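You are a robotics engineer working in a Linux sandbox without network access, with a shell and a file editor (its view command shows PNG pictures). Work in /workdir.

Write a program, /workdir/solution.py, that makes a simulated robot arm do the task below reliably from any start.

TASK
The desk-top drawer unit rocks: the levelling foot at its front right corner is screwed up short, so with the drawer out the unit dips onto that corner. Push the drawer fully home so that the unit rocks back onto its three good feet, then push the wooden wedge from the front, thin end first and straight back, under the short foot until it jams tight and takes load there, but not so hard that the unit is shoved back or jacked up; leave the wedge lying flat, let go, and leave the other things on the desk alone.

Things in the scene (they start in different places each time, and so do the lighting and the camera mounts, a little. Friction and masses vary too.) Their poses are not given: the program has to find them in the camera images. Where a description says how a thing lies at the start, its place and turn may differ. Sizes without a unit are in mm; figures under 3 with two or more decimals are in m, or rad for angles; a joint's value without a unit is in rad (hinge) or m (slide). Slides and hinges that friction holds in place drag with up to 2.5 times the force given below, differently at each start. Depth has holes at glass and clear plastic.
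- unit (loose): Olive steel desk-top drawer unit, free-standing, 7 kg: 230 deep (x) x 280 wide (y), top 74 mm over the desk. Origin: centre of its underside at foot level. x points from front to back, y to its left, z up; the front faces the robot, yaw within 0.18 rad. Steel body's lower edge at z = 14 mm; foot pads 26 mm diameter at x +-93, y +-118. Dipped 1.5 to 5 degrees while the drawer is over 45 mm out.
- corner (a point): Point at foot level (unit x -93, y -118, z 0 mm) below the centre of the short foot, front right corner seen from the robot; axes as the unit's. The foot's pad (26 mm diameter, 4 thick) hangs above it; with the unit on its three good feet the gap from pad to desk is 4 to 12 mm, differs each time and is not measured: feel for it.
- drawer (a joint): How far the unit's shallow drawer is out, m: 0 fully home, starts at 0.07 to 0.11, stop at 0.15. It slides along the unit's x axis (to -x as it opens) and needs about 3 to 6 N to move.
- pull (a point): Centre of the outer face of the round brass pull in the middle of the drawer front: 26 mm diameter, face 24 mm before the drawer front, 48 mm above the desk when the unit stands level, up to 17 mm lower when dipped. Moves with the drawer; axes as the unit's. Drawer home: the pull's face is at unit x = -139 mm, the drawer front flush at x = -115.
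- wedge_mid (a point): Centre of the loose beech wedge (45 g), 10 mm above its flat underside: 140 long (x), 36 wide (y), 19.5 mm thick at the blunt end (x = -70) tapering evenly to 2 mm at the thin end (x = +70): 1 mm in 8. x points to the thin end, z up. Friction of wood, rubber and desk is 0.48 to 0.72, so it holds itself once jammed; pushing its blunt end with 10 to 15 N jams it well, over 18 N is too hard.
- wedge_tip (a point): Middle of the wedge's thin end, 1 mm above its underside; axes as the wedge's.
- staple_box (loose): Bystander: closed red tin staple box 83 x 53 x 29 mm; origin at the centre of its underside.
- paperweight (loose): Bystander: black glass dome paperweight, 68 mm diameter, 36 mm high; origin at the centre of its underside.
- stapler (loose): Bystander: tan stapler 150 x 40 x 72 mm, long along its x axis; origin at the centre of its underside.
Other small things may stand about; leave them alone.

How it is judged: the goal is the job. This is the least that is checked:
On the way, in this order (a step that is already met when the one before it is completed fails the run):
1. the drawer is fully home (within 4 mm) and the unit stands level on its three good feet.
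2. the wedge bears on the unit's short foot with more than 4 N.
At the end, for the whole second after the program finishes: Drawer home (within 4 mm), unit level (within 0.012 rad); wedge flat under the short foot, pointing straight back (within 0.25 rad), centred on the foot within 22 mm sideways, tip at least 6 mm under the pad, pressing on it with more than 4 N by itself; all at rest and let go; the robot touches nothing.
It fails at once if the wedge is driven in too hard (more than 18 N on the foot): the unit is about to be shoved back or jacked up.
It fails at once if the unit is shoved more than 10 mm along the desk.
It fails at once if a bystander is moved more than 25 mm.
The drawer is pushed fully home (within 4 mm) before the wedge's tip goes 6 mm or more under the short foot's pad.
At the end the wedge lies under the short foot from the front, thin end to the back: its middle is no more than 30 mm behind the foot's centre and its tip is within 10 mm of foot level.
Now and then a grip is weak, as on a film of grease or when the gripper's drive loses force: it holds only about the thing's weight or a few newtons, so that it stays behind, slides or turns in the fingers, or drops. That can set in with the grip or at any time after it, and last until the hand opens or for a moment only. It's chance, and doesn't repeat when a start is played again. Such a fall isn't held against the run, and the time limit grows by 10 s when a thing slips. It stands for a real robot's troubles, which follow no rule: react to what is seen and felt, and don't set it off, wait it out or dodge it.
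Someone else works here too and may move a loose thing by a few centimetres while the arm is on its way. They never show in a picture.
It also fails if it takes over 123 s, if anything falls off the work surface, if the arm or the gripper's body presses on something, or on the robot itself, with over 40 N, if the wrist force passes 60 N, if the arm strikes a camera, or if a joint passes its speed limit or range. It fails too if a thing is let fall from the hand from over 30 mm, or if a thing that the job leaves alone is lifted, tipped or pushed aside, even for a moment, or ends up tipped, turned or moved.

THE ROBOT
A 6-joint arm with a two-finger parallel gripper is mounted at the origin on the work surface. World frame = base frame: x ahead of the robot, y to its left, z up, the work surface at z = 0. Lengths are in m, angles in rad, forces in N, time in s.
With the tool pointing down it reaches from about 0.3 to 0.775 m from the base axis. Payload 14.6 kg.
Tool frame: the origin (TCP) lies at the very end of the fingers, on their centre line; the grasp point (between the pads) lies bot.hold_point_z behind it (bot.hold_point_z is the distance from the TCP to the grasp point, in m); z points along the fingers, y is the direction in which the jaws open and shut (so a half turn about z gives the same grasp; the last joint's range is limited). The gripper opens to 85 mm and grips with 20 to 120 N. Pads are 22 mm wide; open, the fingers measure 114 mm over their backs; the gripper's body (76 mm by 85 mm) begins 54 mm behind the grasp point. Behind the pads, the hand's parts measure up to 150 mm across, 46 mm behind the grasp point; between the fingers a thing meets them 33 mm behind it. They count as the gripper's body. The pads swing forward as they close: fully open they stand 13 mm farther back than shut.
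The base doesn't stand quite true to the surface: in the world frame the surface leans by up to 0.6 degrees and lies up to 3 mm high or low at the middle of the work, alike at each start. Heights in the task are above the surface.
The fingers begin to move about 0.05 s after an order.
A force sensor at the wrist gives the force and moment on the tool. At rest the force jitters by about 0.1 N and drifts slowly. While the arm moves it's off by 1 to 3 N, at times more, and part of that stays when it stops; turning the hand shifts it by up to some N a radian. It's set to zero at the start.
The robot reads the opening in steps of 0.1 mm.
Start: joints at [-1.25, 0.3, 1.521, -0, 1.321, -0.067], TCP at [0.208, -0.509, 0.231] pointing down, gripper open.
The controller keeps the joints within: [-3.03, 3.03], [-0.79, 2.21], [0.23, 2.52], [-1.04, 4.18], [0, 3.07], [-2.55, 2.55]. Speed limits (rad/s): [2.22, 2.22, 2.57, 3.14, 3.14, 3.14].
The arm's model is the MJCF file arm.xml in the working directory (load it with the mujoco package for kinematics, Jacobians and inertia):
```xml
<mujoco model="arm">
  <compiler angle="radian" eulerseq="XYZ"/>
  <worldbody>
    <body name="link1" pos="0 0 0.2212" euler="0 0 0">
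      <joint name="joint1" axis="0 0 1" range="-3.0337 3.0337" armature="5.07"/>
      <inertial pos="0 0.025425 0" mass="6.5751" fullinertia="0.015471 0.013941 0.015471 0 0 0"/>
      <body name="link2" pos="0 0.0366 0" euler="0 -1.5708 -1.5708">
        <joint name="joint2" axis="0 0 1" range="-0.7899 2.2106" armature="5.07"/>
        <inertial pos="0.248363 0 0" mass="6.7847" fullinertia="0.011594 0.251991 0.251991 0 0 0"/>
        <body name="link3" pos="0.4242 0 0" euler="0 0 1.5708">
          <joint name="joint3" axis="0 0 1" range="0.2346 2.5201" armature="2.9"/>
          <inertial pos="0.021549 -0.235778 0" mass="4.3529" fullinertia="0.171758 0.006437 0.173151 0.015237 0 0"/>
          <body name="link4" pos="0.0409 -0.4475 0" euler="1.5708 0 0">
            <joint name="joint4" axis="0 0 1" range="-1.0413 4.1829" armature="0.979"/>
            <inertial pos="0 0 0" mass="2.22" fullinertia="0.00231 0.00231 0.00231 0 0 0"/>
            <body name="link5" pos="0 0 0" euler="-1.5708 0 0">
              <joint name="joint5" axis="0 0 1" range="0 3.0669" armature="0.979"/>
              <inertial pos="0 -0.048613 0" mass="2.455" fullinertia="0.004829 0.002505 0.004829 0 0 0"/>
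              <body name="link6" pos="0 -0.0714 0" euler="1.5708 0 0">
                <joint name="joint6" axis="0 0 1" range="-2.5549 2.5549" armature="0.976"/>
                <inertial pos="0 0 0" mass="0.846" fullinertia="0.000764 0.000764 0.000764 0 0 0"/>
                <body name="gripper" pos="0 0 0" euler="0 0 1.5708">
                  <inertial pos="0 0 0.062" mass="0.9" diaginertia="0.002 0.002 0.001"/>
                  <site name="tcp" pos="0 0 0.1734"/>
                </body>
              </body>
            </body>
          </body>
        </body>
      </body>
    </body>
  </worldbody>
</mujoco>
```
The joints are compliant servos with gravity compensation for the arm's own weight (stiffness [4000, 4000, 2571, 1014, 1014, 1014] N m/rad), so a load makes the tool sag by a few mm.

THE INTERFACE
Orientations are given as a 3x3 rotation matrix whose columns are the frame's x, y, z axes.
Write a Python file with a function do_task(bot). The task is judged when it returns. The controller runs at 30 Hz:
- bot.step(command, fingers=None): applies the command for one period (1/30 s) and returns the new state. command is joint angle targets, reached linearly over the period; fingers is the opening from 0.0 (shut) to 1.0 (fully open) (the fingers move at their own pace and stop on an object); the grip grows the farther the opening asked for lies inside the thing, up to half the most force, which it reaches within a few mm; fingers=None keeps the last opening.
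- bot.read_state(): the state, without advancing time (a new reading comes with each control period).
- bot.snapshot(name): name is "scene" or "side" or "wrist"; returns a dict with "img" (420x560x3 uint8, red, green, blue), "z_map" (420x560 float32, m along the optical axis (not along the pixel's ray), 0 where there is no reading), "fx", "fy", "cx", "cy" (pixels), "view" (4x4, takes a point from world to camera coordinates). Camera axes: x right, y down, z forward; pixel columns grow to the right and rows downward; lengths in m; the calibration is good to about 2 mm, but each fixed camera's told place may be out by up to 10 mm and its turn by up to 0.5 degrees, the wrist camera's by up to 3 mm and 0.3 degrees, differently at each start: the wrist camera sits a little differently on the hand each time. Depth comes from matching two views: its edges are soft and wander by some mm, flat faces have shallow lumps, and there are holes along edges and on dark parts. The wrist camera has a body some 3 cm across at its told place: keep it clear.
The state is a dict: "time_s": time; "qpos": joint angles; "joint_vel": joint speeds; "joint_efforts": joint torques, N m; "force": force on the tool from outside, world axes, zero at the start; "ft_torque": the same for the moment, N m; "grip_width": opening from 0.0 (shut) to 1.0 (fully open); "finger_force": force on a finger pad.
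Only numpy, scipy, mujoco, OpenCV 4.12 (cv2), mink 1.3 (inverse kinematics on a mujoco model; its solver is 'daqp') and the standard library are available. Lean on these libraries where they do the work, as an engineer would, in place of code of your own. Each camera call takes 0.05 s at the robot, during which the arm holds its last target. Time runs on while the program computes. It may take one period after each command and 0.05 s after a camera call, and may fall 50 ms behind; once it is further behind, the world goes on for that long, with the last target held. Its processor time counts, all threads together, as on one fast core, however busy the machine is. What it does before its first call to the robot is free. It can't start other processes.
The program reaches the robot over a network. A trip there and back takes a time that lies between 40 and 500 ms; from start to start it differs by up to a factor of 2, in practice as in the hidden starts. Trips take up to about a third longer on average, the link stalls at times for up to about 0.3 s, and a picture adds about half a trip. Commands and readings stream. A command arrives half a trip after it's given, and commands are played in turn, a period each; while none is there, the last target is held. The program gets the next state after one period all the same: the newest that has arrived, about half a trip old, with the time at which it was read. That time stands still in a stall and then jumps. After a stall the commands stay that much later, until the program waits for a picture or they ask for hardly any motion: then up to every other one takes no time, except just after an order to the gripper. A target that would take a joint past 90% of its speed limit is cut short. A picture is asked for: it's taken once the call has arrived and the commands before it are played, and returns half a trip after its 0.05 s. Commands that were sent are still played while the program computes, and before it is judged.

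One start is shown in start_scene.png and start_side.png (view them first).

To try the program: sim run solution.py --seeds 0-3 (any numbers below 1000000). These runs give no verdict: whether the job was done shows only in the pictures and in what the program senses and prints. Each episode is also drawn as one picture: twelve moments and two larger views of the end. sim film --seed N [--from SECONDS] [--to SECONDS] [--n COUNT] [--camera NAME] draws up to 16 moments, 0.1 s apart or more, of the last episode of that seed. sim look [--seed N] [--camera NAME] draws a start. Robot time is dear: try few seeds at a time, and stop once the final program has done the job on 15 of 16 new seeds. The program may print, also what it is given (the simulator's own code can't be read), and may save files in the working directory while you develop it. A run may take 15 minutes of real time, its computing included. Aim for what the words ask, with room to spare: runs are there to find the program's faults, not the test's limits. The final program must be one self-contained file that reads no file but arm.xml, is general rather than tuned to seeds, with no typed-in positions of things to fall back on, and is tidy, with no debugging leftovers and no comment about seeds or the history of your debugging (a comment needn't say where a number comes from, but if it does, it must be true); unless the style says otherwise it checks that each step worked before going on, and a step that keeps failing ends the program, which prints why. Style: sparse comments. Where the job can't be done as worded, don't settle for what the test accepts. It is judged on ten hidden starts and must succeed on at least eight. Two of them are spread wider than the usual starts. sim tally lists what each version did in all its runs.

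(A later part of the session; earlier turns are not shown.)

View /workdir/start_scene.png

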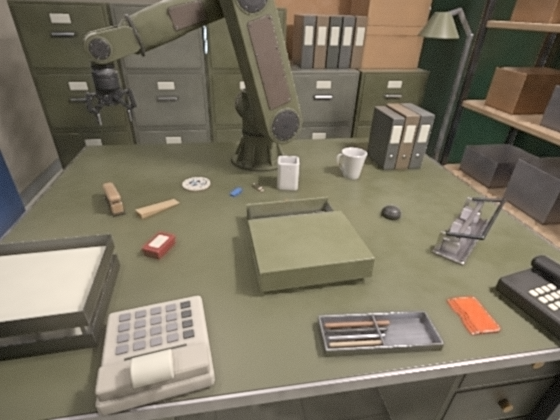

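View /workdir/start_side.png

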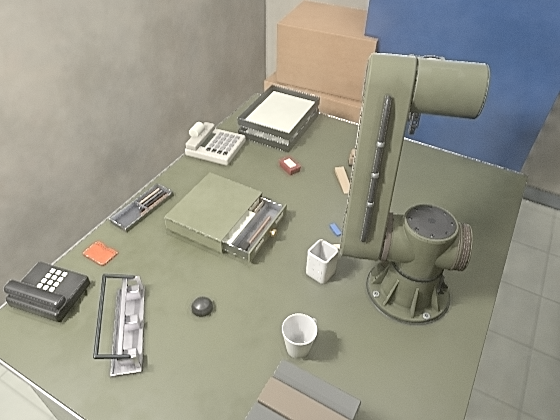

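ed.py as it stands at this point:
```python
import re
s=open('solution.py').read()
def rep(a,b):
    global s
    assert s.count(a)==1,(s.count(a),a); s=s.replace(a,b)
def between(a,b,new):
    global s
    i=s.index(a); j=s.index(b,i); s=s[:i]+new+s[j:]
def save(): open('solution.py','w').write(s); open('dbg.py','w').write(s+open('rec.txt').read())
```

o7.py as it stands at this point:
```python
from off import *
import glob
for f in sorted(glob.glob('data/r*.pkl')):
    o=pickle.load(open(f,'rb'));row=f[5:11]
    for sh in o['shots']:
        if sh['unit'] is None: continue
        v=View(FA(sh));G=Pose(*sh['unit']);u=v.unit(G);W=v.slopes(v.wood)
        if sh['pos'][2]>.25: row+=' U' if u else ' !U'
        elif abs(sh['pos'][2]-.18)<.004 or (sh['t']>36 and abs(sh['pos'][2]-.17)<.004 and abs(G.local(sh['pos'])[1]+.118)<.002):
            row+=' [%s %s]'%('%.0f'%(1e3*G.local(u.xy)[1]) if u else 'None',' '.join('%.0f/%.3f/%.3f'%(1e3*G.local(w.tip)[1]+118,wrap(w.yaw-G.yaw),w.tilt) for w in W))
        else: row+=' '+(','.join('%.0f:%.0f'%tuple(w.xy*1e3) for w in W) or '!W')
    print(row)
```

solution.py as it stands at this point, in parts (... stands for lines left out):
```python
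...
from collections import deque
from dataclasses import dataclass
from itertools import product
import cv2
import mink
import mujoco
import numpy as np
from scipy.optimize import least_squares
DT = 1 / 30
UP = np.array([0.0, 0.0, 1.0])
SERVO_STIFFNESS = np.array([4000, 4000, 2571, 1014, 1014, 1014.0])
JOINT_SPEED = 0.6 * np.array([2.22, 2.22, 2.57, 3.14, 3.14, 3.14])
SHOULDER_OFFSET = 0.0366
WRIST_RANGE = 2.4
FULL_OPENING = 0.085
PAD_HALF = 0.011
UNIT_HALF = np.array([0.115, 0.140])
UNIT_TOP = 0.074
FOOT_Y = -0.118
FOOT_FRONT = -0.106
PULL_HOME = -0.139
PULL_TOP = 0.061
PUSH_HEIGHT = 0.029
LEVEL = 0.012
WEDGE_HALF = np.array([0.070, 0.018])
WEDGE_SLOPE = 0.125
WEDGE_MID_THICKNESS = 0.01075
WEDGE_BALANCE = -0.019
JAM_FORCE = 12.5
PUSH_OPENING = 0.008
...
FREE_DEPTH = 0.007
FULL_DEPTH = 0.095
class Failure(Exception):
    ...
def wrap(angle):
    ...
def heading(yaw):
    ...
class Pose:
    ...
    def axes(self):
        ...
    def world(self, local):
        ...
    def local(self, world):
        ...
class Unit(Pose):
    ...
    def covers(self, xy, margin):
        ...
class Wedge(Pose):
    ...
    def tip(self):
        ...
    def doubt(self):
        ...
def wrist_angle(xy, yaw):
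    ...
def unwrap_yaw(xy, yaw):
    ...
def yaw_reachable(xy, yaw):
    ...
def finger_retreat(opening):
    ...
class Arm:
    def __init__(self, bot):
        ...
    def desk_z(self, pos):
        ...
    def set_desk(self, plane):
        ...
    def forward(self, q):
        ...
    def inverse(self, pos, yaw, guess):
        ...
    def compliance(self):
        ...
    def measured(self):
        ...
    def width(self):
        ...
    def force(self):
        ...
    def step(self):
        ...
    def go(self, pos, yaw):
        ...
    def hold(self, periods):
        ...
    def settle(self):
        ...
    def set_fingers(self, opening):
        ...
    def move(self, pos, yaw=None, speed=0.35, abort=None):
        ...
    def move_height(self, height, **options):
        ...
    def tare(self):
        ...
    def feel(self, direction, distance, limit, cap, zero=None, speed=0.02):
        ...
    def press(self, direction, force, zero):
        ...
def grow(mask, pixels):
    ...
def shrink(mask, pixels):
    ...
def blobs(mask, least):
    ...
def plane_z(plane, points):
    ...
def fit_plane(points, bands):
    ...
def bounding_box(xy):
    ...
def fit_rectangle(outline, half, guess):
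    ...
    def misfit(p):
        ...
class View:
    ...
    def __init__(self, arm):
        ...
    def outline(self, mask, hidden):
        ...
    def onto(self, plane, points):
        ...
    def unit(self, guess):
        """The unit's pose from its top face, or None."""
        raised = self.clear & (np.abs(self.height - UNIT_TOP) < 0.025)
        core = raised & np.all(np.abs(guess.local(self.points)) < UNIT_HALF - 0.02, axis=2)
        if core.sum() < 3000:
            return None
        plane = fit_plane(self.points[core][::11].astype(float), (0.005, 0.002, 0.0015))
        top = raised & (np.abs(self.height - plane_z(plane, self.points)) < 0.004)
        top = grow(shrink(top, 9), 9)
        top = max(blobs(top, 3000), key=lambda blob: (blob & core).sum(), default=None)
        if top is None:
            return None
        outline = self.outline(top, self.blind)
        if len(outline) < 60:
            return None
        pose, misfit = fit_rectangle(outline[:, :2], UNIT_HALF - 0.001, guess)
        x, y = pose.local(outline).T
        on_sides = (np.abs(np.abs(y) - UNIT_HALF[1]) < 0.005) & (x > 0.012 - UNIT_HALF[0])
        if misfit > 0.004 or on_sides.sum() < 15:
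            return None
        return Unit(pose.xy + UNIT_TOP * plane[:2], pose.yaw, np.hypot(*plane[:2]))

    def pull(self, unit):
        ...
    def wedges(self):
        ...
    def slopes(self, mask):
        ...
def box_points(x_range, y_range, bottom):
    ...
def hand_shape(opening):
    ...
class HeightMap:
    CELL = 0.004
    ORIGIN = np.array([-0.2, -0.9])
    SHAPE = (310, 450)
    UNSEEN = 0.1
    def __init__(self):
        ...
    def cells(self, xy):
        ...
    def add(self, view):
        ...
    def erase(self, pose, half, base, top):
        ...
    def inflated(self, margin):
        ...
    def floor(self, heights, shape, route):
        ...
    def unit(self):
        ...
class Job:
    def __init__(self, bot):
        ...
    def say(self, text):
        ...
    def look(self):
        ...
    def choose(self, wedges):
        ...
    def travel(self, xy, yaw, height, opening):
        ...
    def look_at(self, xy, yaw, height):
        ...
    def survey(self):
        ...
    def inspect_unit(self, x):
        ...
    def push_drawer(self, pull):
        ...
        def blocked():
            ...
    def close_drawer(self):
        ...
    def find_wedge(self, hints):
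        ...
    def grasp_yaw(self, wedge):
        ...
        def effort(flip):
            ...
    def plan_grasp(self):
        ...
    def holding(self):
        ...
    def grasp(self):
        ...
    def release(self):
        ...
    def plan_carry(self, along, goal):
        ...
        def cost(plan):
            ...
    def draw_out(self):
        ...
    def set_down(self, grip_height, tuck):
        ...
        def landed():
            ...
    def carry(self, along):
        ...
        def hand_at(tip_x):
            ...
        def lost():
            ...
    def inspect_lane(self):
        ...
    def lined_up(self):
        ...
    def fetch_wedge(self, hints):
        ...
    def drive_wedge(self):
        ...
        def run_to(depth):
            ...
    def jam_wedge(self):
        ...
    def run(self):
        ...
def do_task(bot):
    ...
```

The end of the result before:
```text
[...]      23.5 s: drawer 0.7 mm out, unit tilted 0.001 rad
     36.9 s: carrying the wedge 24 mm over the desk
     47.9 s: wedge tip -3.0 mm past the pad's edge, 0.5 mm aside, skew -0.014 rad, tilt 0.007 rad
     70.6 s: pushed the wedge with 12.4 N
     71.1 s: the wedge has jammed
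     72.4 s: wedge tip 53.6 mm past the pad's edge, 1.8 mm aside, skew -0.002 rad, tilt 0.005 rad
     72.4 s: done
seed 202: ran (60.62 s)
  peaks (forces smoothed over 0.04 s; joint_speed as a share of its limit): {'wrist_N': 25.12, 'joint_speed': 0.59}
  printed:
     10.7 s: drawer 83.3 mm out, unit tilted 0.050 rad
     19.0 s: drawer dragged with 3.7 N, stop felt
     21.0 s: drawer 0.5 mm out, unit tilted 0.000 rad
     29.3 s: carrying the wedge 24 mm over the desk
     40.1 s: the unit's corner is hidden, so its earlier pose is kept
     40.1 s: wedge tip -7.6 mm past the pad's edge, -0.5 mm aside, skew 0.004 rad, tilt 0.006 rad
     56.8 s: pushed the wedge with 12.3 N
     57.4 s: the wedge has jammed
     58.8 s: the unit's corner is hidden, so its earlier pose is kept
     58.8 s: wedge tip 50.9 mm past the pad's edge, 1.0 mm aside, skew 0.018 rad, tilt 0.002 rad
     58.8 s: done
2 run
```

```bash
cd /workdir; cat > e10.py <<'E'
from ed import *
between("        top = max(blobs(top, 3000)","        if len(outline) < 60",'''        # A finger may split the top into several parts.
        parts = [part for part in blobs(top, 1000) if (part & core).any()]
        outline = np.vstack([np.empty((0, 3))] + [self.outline(part, self.blind) for part in parts])
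''')
save()
E
python e10.py; python o7.py
```

```text
r00000 U U 647:-299 646:-299 [-0 -1/0.002/0.003] [-0 -1/-0.005/0.001]
r05584 U U 482:299 482:299 [-1 2/0.001/0.002] [-0 2/-0.001/0.001]
r19564 U U 374:-330 375:-330 [-0 21/0.207/0.001] [None 20/0.201/0.001] 491:-76 [-0 2/0.001/0.003] [-0 2/-0.007/0.003]
r25337 U U 583:-302 583:-302 [-1 0/0.012/0.001] [None 1/-0.001/0.012] [None -1/-0.030/0.006]
r27906 U U 515:318 515:318 [-1 0/0.002/0.004] [None 1/0.015/0.002]
r37092 U U 515:409 515:409 [0 -2/0.000/0.004] [-0 -3/-0.005/0.002]
r38087 U U 426:-339 426:-340 [-2 -1/-0.001/0.003] [1 -1/-0.004/0.002]
r58163 U U 360:-331 359:-331 360:-331 358:-331 [0 -0/-0.016/0.003] [-0 3/-0.004/0.007]
r61828 U U 501:458 501:458 [2 0/-0.004/0.003] [None -0/0.008/0.006] [None -1/-0.002/0.011]
r63416 U U 629:294 629:295 449:-31 448:-32 447:-32 447:-32 [-0 -1/-0.007/0.004] [None -1/-0.011/0.002]
r68794 U U 589:-282 589:-283 [1 -0/-0.004/0.002] [None 1/-0.005/0.003]
r73070 U U
r81424 U U 581:279 581:279 581:278 581:278 452:-70 453:-70 [4 2/-0.001/0.005] [None 3/0.007/0.012]
r90998 U U 422:296 422:296 [-2 -0/0.008/0.009] [None -1/0.017/0.003]
```

```bash
cd /workdir; sim run solution.py --seeds 300-307 | grep -v 'drawn\|has jammed\|dragged.*stop felt'
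```

```text
seed 300: ran (71.55 s)
  peaks (forces smoothed over 0.04 s; joint_speed as a share of its limit): {'wrist_N': 25.02, 'joint_speed': 0.57}; upsets: ['wedge was moved 15 mm at 24.4 s']
  printed:
     11.5 s: drawer 102.5 mm out, unit tilted 0.073 rad
     22.7 s: drawer 0.9 mm out, unit tilted 0.000 rad
     35.4 s: carrying the wedge 24 mm over the desk
     45.0 s: wedge tip -5.5 mm past the pad's edge, -1.3 mm aside, skew 0.006 rad, tilt 0.002 rad
     67.8 s: pushed the wedge with 12.2 N
     69.6 s: wedge tip 71.4 mm past the pad's edge, -2.9 mm aside, skew -0.005 rad, tilt 0.003 rad
     69.6 s: done
seed 301: ran (74.92 s)
  peaks (forces smoothed over 0.04 s; joint_speed as a share of its limit): {'wrist_N': 22.7, 'joint_speed': 0.64}; upsets: ['wedge was moved 23 mm at 26.4 s']
  printed:
     11.8 s: drawer 108.7 mm out, unit tilted 0.067 rad
     24.0 s: drawer -0.2 mm out, unit tilted 0.001 rad
     34.1 s: carrying the wedge 24 mm over the desk
     45.8 s: wedge tip -4.5 mm past the pad's edge, 1.5 mm aside, skew -0.006 rad, tilt 0.002 rad
     71.1 s: pushed the wedge with 12.3 N
     72.9 s: wedge tip 64.2 mm past the pad's edge, 1.5 mm aside, skew 0.001 rad, tilt 0.008 rad
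     72.9 s: done
seed 302: ran (66.14 s)
  peaks (forces smoothed over 0.04 s; joint_speed as a share of its limit): {'wrist_N': 24.87, 'joint_speed': 0.63}; upsets: ['wedge was moved 35 mm at 24.7 s']
  printed:
     11.5 s: drawer 78.2 mm out, unit tilted 0.039 rad
     22.8 s: drawer -0.7 mm out, unit tilted 0.001 rad
     33.4 s: carrying the wedge 24 mm over the desk
     44.3 s: wedge tip -6.8 mm past the pad's edge, -0.8 mm aside, skew -0.004 rad, tilt 0.002 rad
     62.4 s: pushed the wedge with 11.8 N
     64.2 s: wedge tip 32.9 mm past the pad's edge, -0.8 mm aside, skew -0.001 rad, tilt 0.003 rad
     64.2 s: done
seed 303: ran (59.15 s)
  peaks (forces smoothed over 0.04 s; joint_speed as a share of its limit): {'wrist_N': 23.11, 'joint_speed': 0.58}
  printed:
     11.1 s: drawer 104.4 mm out, unit tilted 0.032 rad
     21.5 s: drawer 0.5 mm out, unit tilted 0.000 rad
     30.5 s: carrying the wedge 24 mm over the desk
     39.2 s: wedge tip -21.7 mm past the pad's edge, -0.8 mm aside, skew -0.005 rad, tilt 0.007 rad
     55.2 s: pushed the wedge with 12.0 N
     57.3 s: wedge tip 25.1 mm past the pad's edge, -1.5 mm aside, skew -0.012 rad, tilt 0.011 rad
     57.3 s: done
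seed 304: ran (68.22 s)
  peaks (forces smoothed over 0.04 s; joint_speed as a share of its limit): {'wrist_N': 26.58, 'joint_speed': 0.58}
  printed:
     11.3 s: drawer 81.9 mm out, unit tilted 0.069 rad
     20.9 s: drawer 0.2 mm out, unit tilted 0.000 rad
     33.4 s: carrying the wedge 24 mm over the desk
     42.9 s: wedge tip -1.4 mm past the pad's edge, 2.2 mm aside, skew 0.000 rad, tilt 0.006 rad
     64.3 s: pushed the wedge with 12.3 N
     66.3 s: wedge tip 70.3 mm past the pad's edge, 1.3 mm aside, skew 0.008 rad, tilt 0.006 rad
     66.3 s: done
seed 305: ran (70.96 s)
  peaks (forces smoothed over 0.04 s; joint_speed as a share of its limit): {'wrist_N': 28.06, 'joint_speed': 0.65}; upsets: ['wedge was moved 32 mm at 23.6 s']
  printed:
     11.6 s: drawer 73.8 mm out, unit tilted 0.059 rad
     21.8 s: drawer -1.5 mm out, unit tilted 0.000 rad
     31.0 s: carrying the wedge 47 mm over the desk
     43.6 s: wedge tip -6.2 mm past the pad's edge, -0.4 mm aside, skew 0.002 rad, tilt 0.003 rad
     67.2 s: pushed the wedge with 12.3 N
     69.1 s: wedge tip 57.5 mm past the pad's edge, -0.0 mm aside, skew 0.006 rad, tilt 0.004 rad
     69.1 s: done
seed 306: ran (76.01 s)
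  peaks (forces smoothed over 0.04 s; joint_speed as a share of its limit): {'wrist_N': 28.21, 'joint_speed': 0.59}; upsets: ['wedge was moved 31 mm at 13.3 s']
  printed:
     11.8 s: drawer 111.1 mm out, unit tilted 0.072 rad
     24.0 s: drawer 0.0 mm out, unit tilted 0.000 rad
     34.7 s: carrying the wedge 24 mm over the desk
     45.3 s: wedge tip -9.4 mm past the pad's edge, -0.8 mm aside, skew -0.007 rad, tilt 0.002 rad
     72.0 s: pushed the wedge with 12.2 N
     74.0 s: wedge tip 73.9 mm past the pad's edge, -1.6 mm aside, skew -0.004 rad, tilt 0.011 rad
     74.0 s: done
seed 307: ran (53.35 s)
  peaks (forces smoothed over 0.04 s; joint_speed as a share of its limit): {'wrist_N': 26.85, 'joint_speed': 0.48}
  printed:
     10.6 s: drawer 80.6 mm out, unit tilted 0.033 rad
     20.0 s: drawer 1.3 mm out, unit tilted 0.000 rad
     27.4 s: carrying the wedge 53 mm over the desk
     37.4 s: wedge tip -4.8 mm past the pad's edge, -3.1 mm aside, skew 0.003 rad, tilt 0.002 rad
     49.8 s: pushed the wedge with 12.0 N
     51.6 s: wedge tip 26.8 mm past the pad's edge, -2.7 mm aside, skew 0.006 rad, tilt 0.003 rad
     51.6 s: done
8 run
```

```bash
cd /workdir; sim run solution.py --seeds 308-315 | grep -v 'drawn\|has jammed\|dragged.*stop felt'; sim tally | tail -30; python - <<'E'
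import cv2,glob,numpy as np
ims=[]
for s in range(300,316):
    f=sorted(glob.glob(f'pics/film_*_{s}.png'))[-1];im=cv2.imread(f)[675:]
    ims.append(cv2.resize(im,None,fx=.55,fy=.55,interpolation=cv2.INTER_AREA))
ims+= [ims[0]*0]*2
cv2.imwrite('pics/m.png',np.vstack([np.hstack(ims[i:i+3]) for i in range(0,18,3)]))
E
```

View /workdir/pics/m.png

```text
seed 308: ran (62.49 s)
  peaks (forces smoothed over 0.04 s; joint_speed as a share of its limit): {'wrist_N': 29.97, 'joint_speed': 0.44}; upsets: ['wedge was moved 21 mm at 23.9 s']
  printed:
     12.2 s: drawer 81.4 mm out, unit tilted 0.030 rad
     22.1 s: drawer -0.1 mm out, unit tilted 0.000 rad
     31.4 s: carrying the wedge 53 mm over the desk
     43.7 s: wedge tip -5.3 mm past the pad's edge, 2.9 mm aside, skew 0.001 rad, tilt 0.003 rad
     58.5 s: pushed the wedge with 11.8 N
     60.4 s: wedge tip 22.5 mm past the pad's edge, 2.8 mm aside, skew 0.010 rad, tilt 0.001 rad
     60.4 s: done
seed 309: ran (63.27 s, 0.05 s of it while the program computed)
  peaks (forces smoothed over 0.04 s; joint_speed as a share of its limit): {'wrist_N': 25.8, 'joint_speed': 0.57}
  printed:
     11.0 s: drawer 80.4 mm out, unit tilted 0.061 rad
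     20.8 s: drawer -0.5 mm out, unit tilted 0.000 rad
     29.6 s: carrying the wedge 24 mm over the desk
     39.8 s: wedge tip -4.4 mm past the pad's edge, 1.9 mm aside, skew -0.007 rad, tilt 0.008 rad
     59.4 s: pushed the wedge with 12.4 N
     61.5 s: wedge tip 59.7 mm past the pad's edge, 2.1 mm aside, skew -0.002 rad, tilt 0.008 rad
     61.5 s: done
seed 310: ran (61.36 s)
  peaks (forces smoothed over 0.04 s; joint_speed as a share of its limit): {'wrist_N': 26.42, 'joint_speed': 0.59}
  printed:
     11.2 s: drawer 80.7 mm out, unit tilted 0.038 rad
     20.9 s: drawer 0.0 mm out, unit tilted 0.000 rad
     30.8 s: carrying the wedge 24 mm over the desk
     40.9 s: wedge tip -4.9 mm past the pad's edge, 0.8 mm aside, skew -0.005 rad, tilt 0.003 rad
     57.4 s: pushed the wedge with 12.0 N
     59.5 s: wedge tip 33.8 mm past the pad's edge, 0.6 mm aside, skew -0.004 rad, tilt 0.003 rad
     59.5 s: done
seed 311: ran (62.54 s)
  peaks (forces smoothed over 0.04 s; joint_speed as a share of its limit): {'wrist_N': 27.94, 'joint_speed': 0.59}
  printed:
     11.2 s: drawer 76.8 mm out, unit tilted 0.069 rad
     21.1 s: drawer -1.3 mm out, unit tilted 0.000 rad
     29.0 s: carrying the wedge 24 mm over the desk
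     38.5 s: wedge tip -6.1 mm past the pad's edge, 1.7 mm aside, skew 0.013 rad, tilt 0.009 rad
     58.8 s: pushed the wedge with 12.4 N
     60.6 s: wedge tip 69.4 mm past the pad's edge, -1.5 mm aside, skew -0.008 rad, tilt 0.007 rad
     60.6 s: done
seed 312: ran (61.02 s)
  peaks (forces smoothed over 0.04 s; joint_speed as a share of its limit): {'wrist_N': 27.19, 'joint_speed': 0.59}; upsets: ['wedge was moved 31 mm at 23.8 s']
  printed:
     11.4 s: drawer 94.3 mm out, unit tilted 0.040 rad
     21.7 s: drawer 0.9 mm out, unit tilted 0.001 rad
     31.7 s: carrying the wedge 24 mm over the desk
     41.8 s: wedge tip -5.6 mm past the pad's edge, -3.4 mm aside, skew -0.001 rad, tilt 0.002 rad
     57.1 s: pushed the wedge with 11.8 N
     59.2 s: wedge tip 34.2 mm past the pad's edge, -3.2 mm aside, skew 0.002 rad, tilt 0.008 rad
     59.2 s: done
seed 313: ran (73.0 s)
  peaks (forces smoothed over 0.04 s; joint_speed as a share of its limit): {'wrist_N': 29.3, 'joint_speed': 0.56}; upsets: ['wedge was moved 16 mm at 24.8 s']
  printed:
     12.1 s: drawer 96.7 mm out, unit tilted 0.043 rad
     23.0 s: drawer 0.2 mm out, unit tilted 0.000 rad
     34.4 s: carrying the wedge 24 mm over the desk
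     47.0 s: wedge tip -1.6 mm past the pad's edge, -0.1 mm aside, skew -0.005 rad, tilt 0.008 rad
     68.8 s: pushed the wedge with 12.2 N
     70.9 s: wedge tip 39.5 mm past the pad's edge, 1.5 mm aside, skew 0.004 rad, tilt 0.004 rad
     70.9 s: done
seed 314: ran (65.02 s)
  peaks (forces smoothed over 0.04 s; joint_speed as a share of its limit): {'wrist_N': 27.12, 'joint_speed': 0.57}; upsets: ['wedge was moved 18 mm at 23.2 s']
  printed:
     11.5 s: drawer 75.8 mm out, unit tilted 0.039 rad
     21.5 s: drawer -0.4 mm out, unit tilted 0.000 rad
     31.1 s: carrying the wedge 50 mm over the desk
     43.0 s: wedge tip -7.7 mm past the pad's edge, 2.2 mm aside, skew -0.006 rad, tilt 0.005 rad
     61.2 s: pushed the wedge with 12.1 N
     63.1 s: wedge tip 34.7 mm past the pad's edge, 1.7 mm aside, skew -0.006 rad, tilt 0.004 rad
     63.1 s: done
seed 315: ran (64.45 s)
  peaks (forces smoothed over 0.04 s; joint_speed as a share of its limit): {'wrist_N': 29.85, 'joint_speed': 0.58}
  printed:
     10.8 s: drawer 111.4 mm out, unit tilted 0.065 rad
     21.6 s: drawer 1.2 mm out, unit tilted 0.001 rad
     31.9 s: carrying the wedge 24 mm over the desk
     42.4 s: wedge tip -8.4 mm past the pad's edge, -1.4 mm aside, skew -0.015 rad, tilt 0.006 rad
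     60.7 s: pushed the wedge with 12.3 N
     62.6 s: wedge tip 64.7 mm past the pad's edge, -1.6 mm aside, skew -0.014 rad, tilt 0.006 rad
     62.6 s: done
8 run
versions 1-2: 4 runs
version 3, dbg.py: 2 runs, on seeds 0-1; peak wrist force 28 N, highest fall 0 mm, largest shift of a thing to be left alone 6 mm
version 4, dbg.py: 4 runs, on seeds 2-5; peak wrist force 30 N, highest fall 0 mm, largest shift of a thing to be left alone 5 mm
version 5, t1.py: 2 runs, on seeds 6-7; peak wrist force 24 N, highest fall 0 mm, largest shift of a thing to be left alone 6 mm
version 6, t2.py: 2 runs, on seeds 8-9; peak wrist force 28 N, highest fall 0 mm, largest shift of a thing to be left alone 6 mm
version 7, t3.py: 1 runs, on seeds 10; peak wrist force 28 N, highest fall 0 mm, largest shift of a thing to be left alone 2 mm
version 8, t2.py: 2 runs, on seeds 8-9; peak wrist force 28 N, highest fall 12 mm, largest shift of a thing to be left alone 6 mm
version 9, solution.py: 8 runs, on seeds 100-107; peak wrist force 32 N, highest fall 0 mm, largest shift of a thing to be left alone 6 mm
version 10, dbg.py: 2 runs, on seeds 105-106; peak wrist force 26 N, highest fall 0 mm, largest shift of a thing to be left alone 3 mm
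version 11, solution.py: 9 runs, on seeds 106,200-207; peak wrist force 28 N, highest fall 0 mm, largest shift of a thing to be left alone 6 mm
version 12, t4.py: 2 runs, on seeds 200,202; peak wrist force 24 N, highest fall 0 mm, largest shift of a thing to be left alone 4 mm
version 13, solution.py: 2 runs, on seeds 200,202; peak wrist force 25 N, highest fall 0 mm, largest shift of a thing to be left alone 4 mm
version 14, solution.py as it stands: 16 runs, on seeds 300-315; peak wrist force 30 N, highest fall 0 mm, largest shift of a thing to be left alone 5 mm
```

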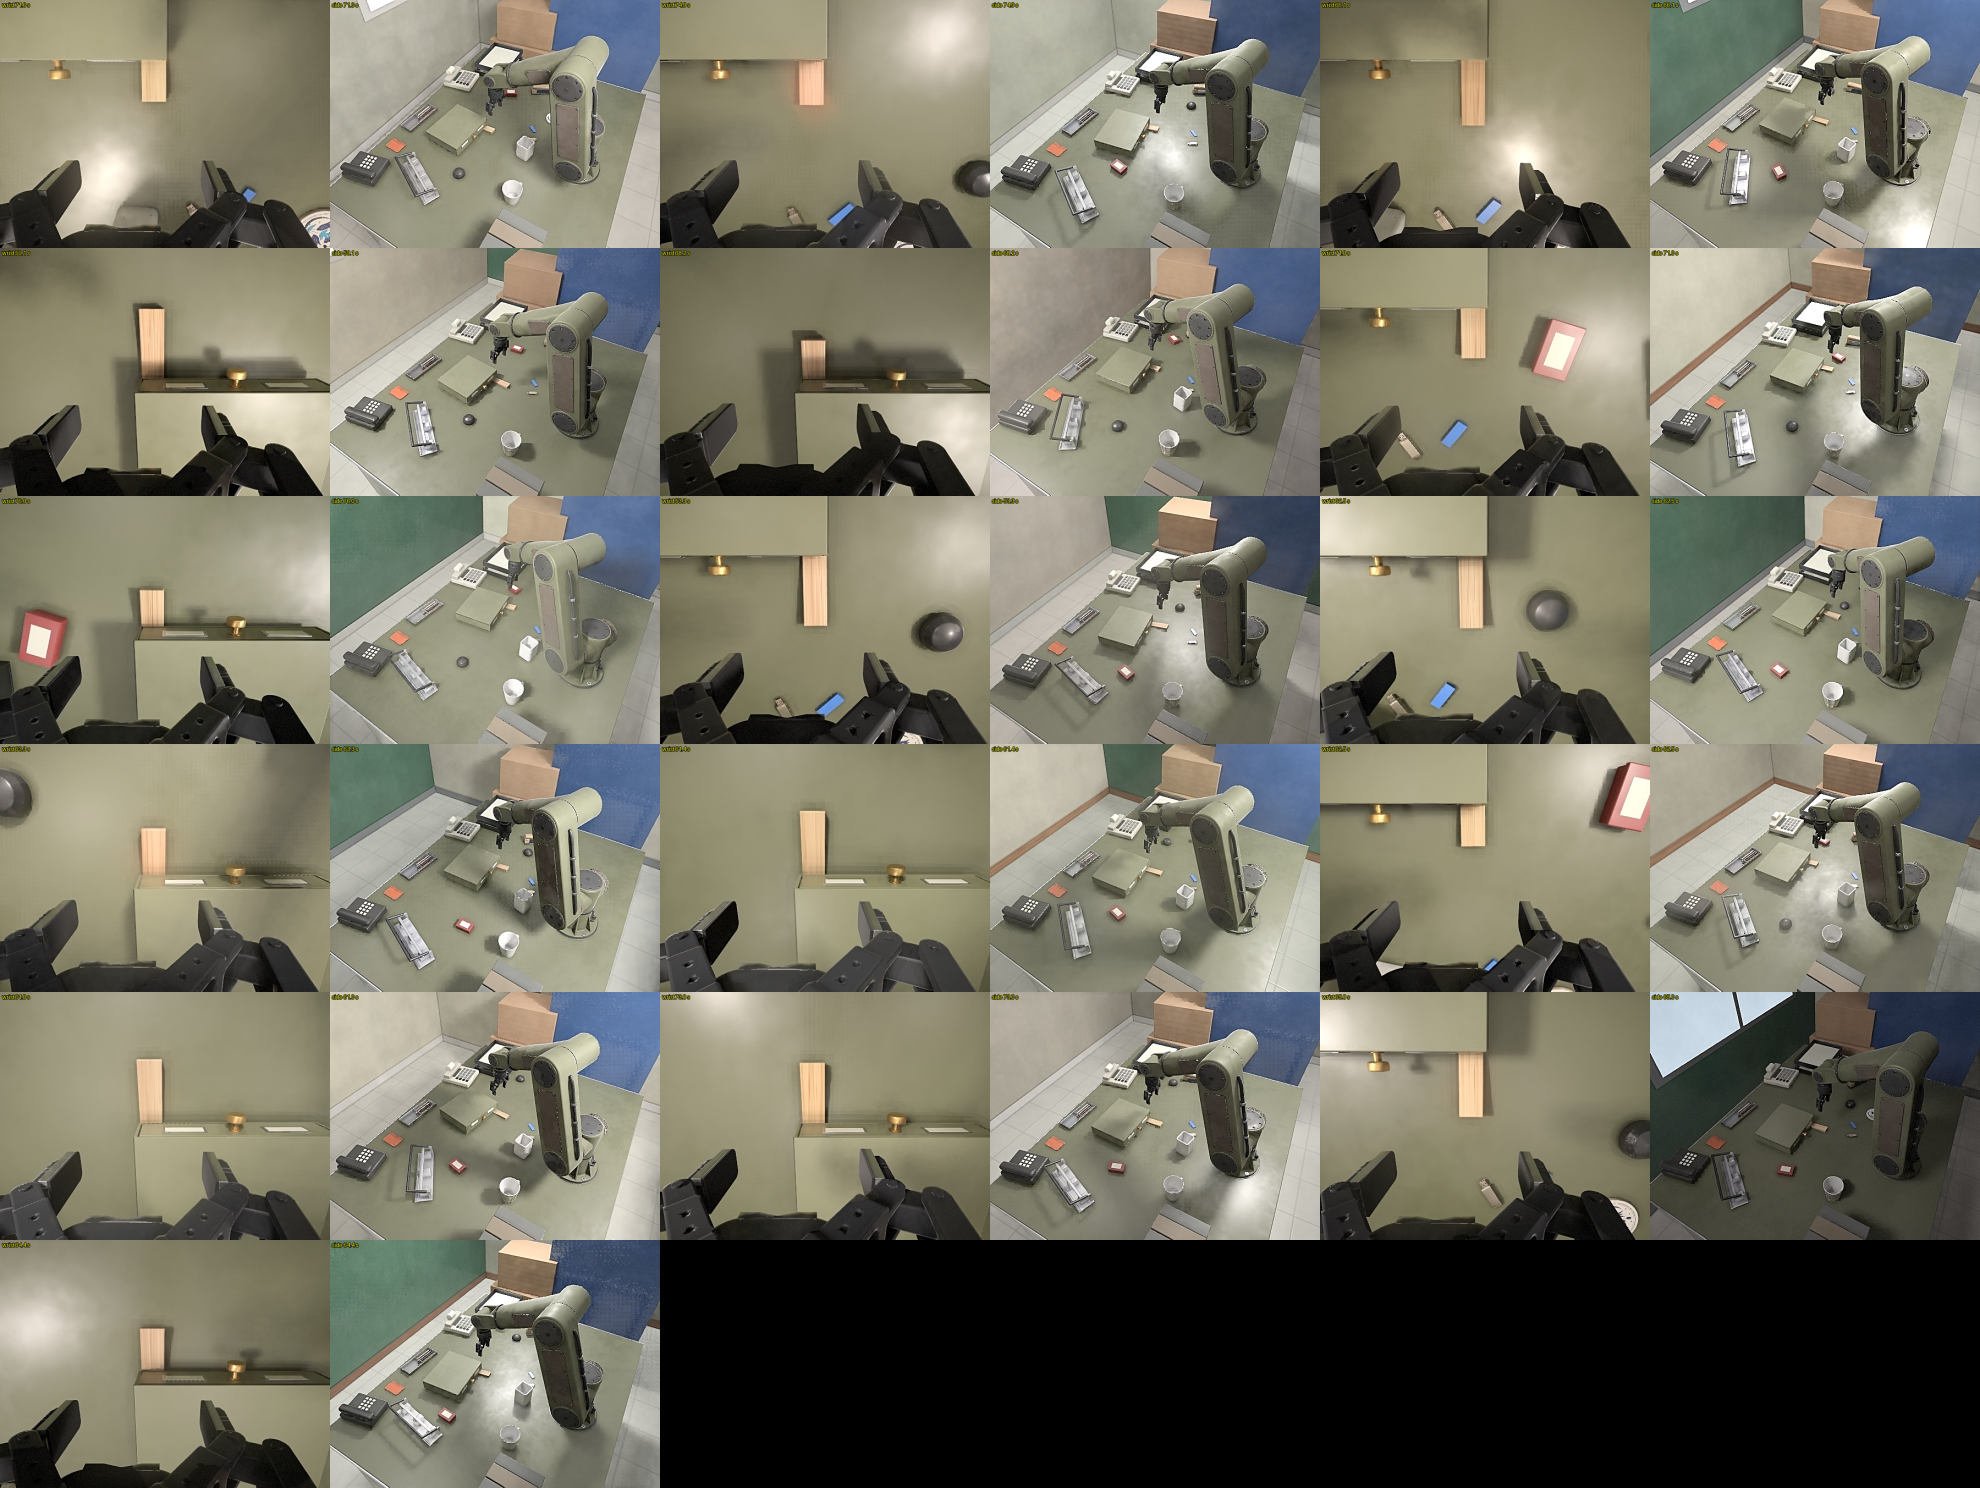

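```bash
cd /workdir; python - <<'E'
import ast,re
s=open('solution.py').read();t=ast.parse(s)
names={n.name for n in ast.walk(t) if isinstance(n,(ast.FunctionDef,ast.ClassDef))}|set(re.findall(r'^([A-Z_]+) =',s,re.M))
print('unused:',[n for n in names if len(re.findall(r'\b'+n+r'\b',s))<2])
print('longest line',max(map(len,s.splitlines())));print([l.strip() for l in s.splitlines() if '#' in l]);print(re.findall(r'seed|pickle|open\(',s))
E
rm -rf e*.py o*.py t?.py a.py dbg.py probe.py plot.py sh.py viz.py rec.txt h2.txt data __pycache__; ls
```

```text
unused: ['do_task']
longest line 119
["# Depths of the tip past the pad's front edge: short of any jam, and beyond every jam.", '# ---------------------------------------------------------------- motion', '# ---------------------------------------------------------------- perception', '# A finger may split the top into several parts.', '# Depth is soft at the rim: the true outline lies where it has fallen halfway.', "# Drop what stands above the slope, such as its reflection in the unit's front.", "# Far edges are truer on the top face's plane, side faces in view at their own depth.", '# Soft depth edges trail off behind things, so only the locally highest points count.', '# ---------------------------------------------------------------- the job', '# The open drawer lingers in the map where the unit now hides the desk.']
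[]
arm.xml
pics
solution.py
start_scene.png
start_side.png
```

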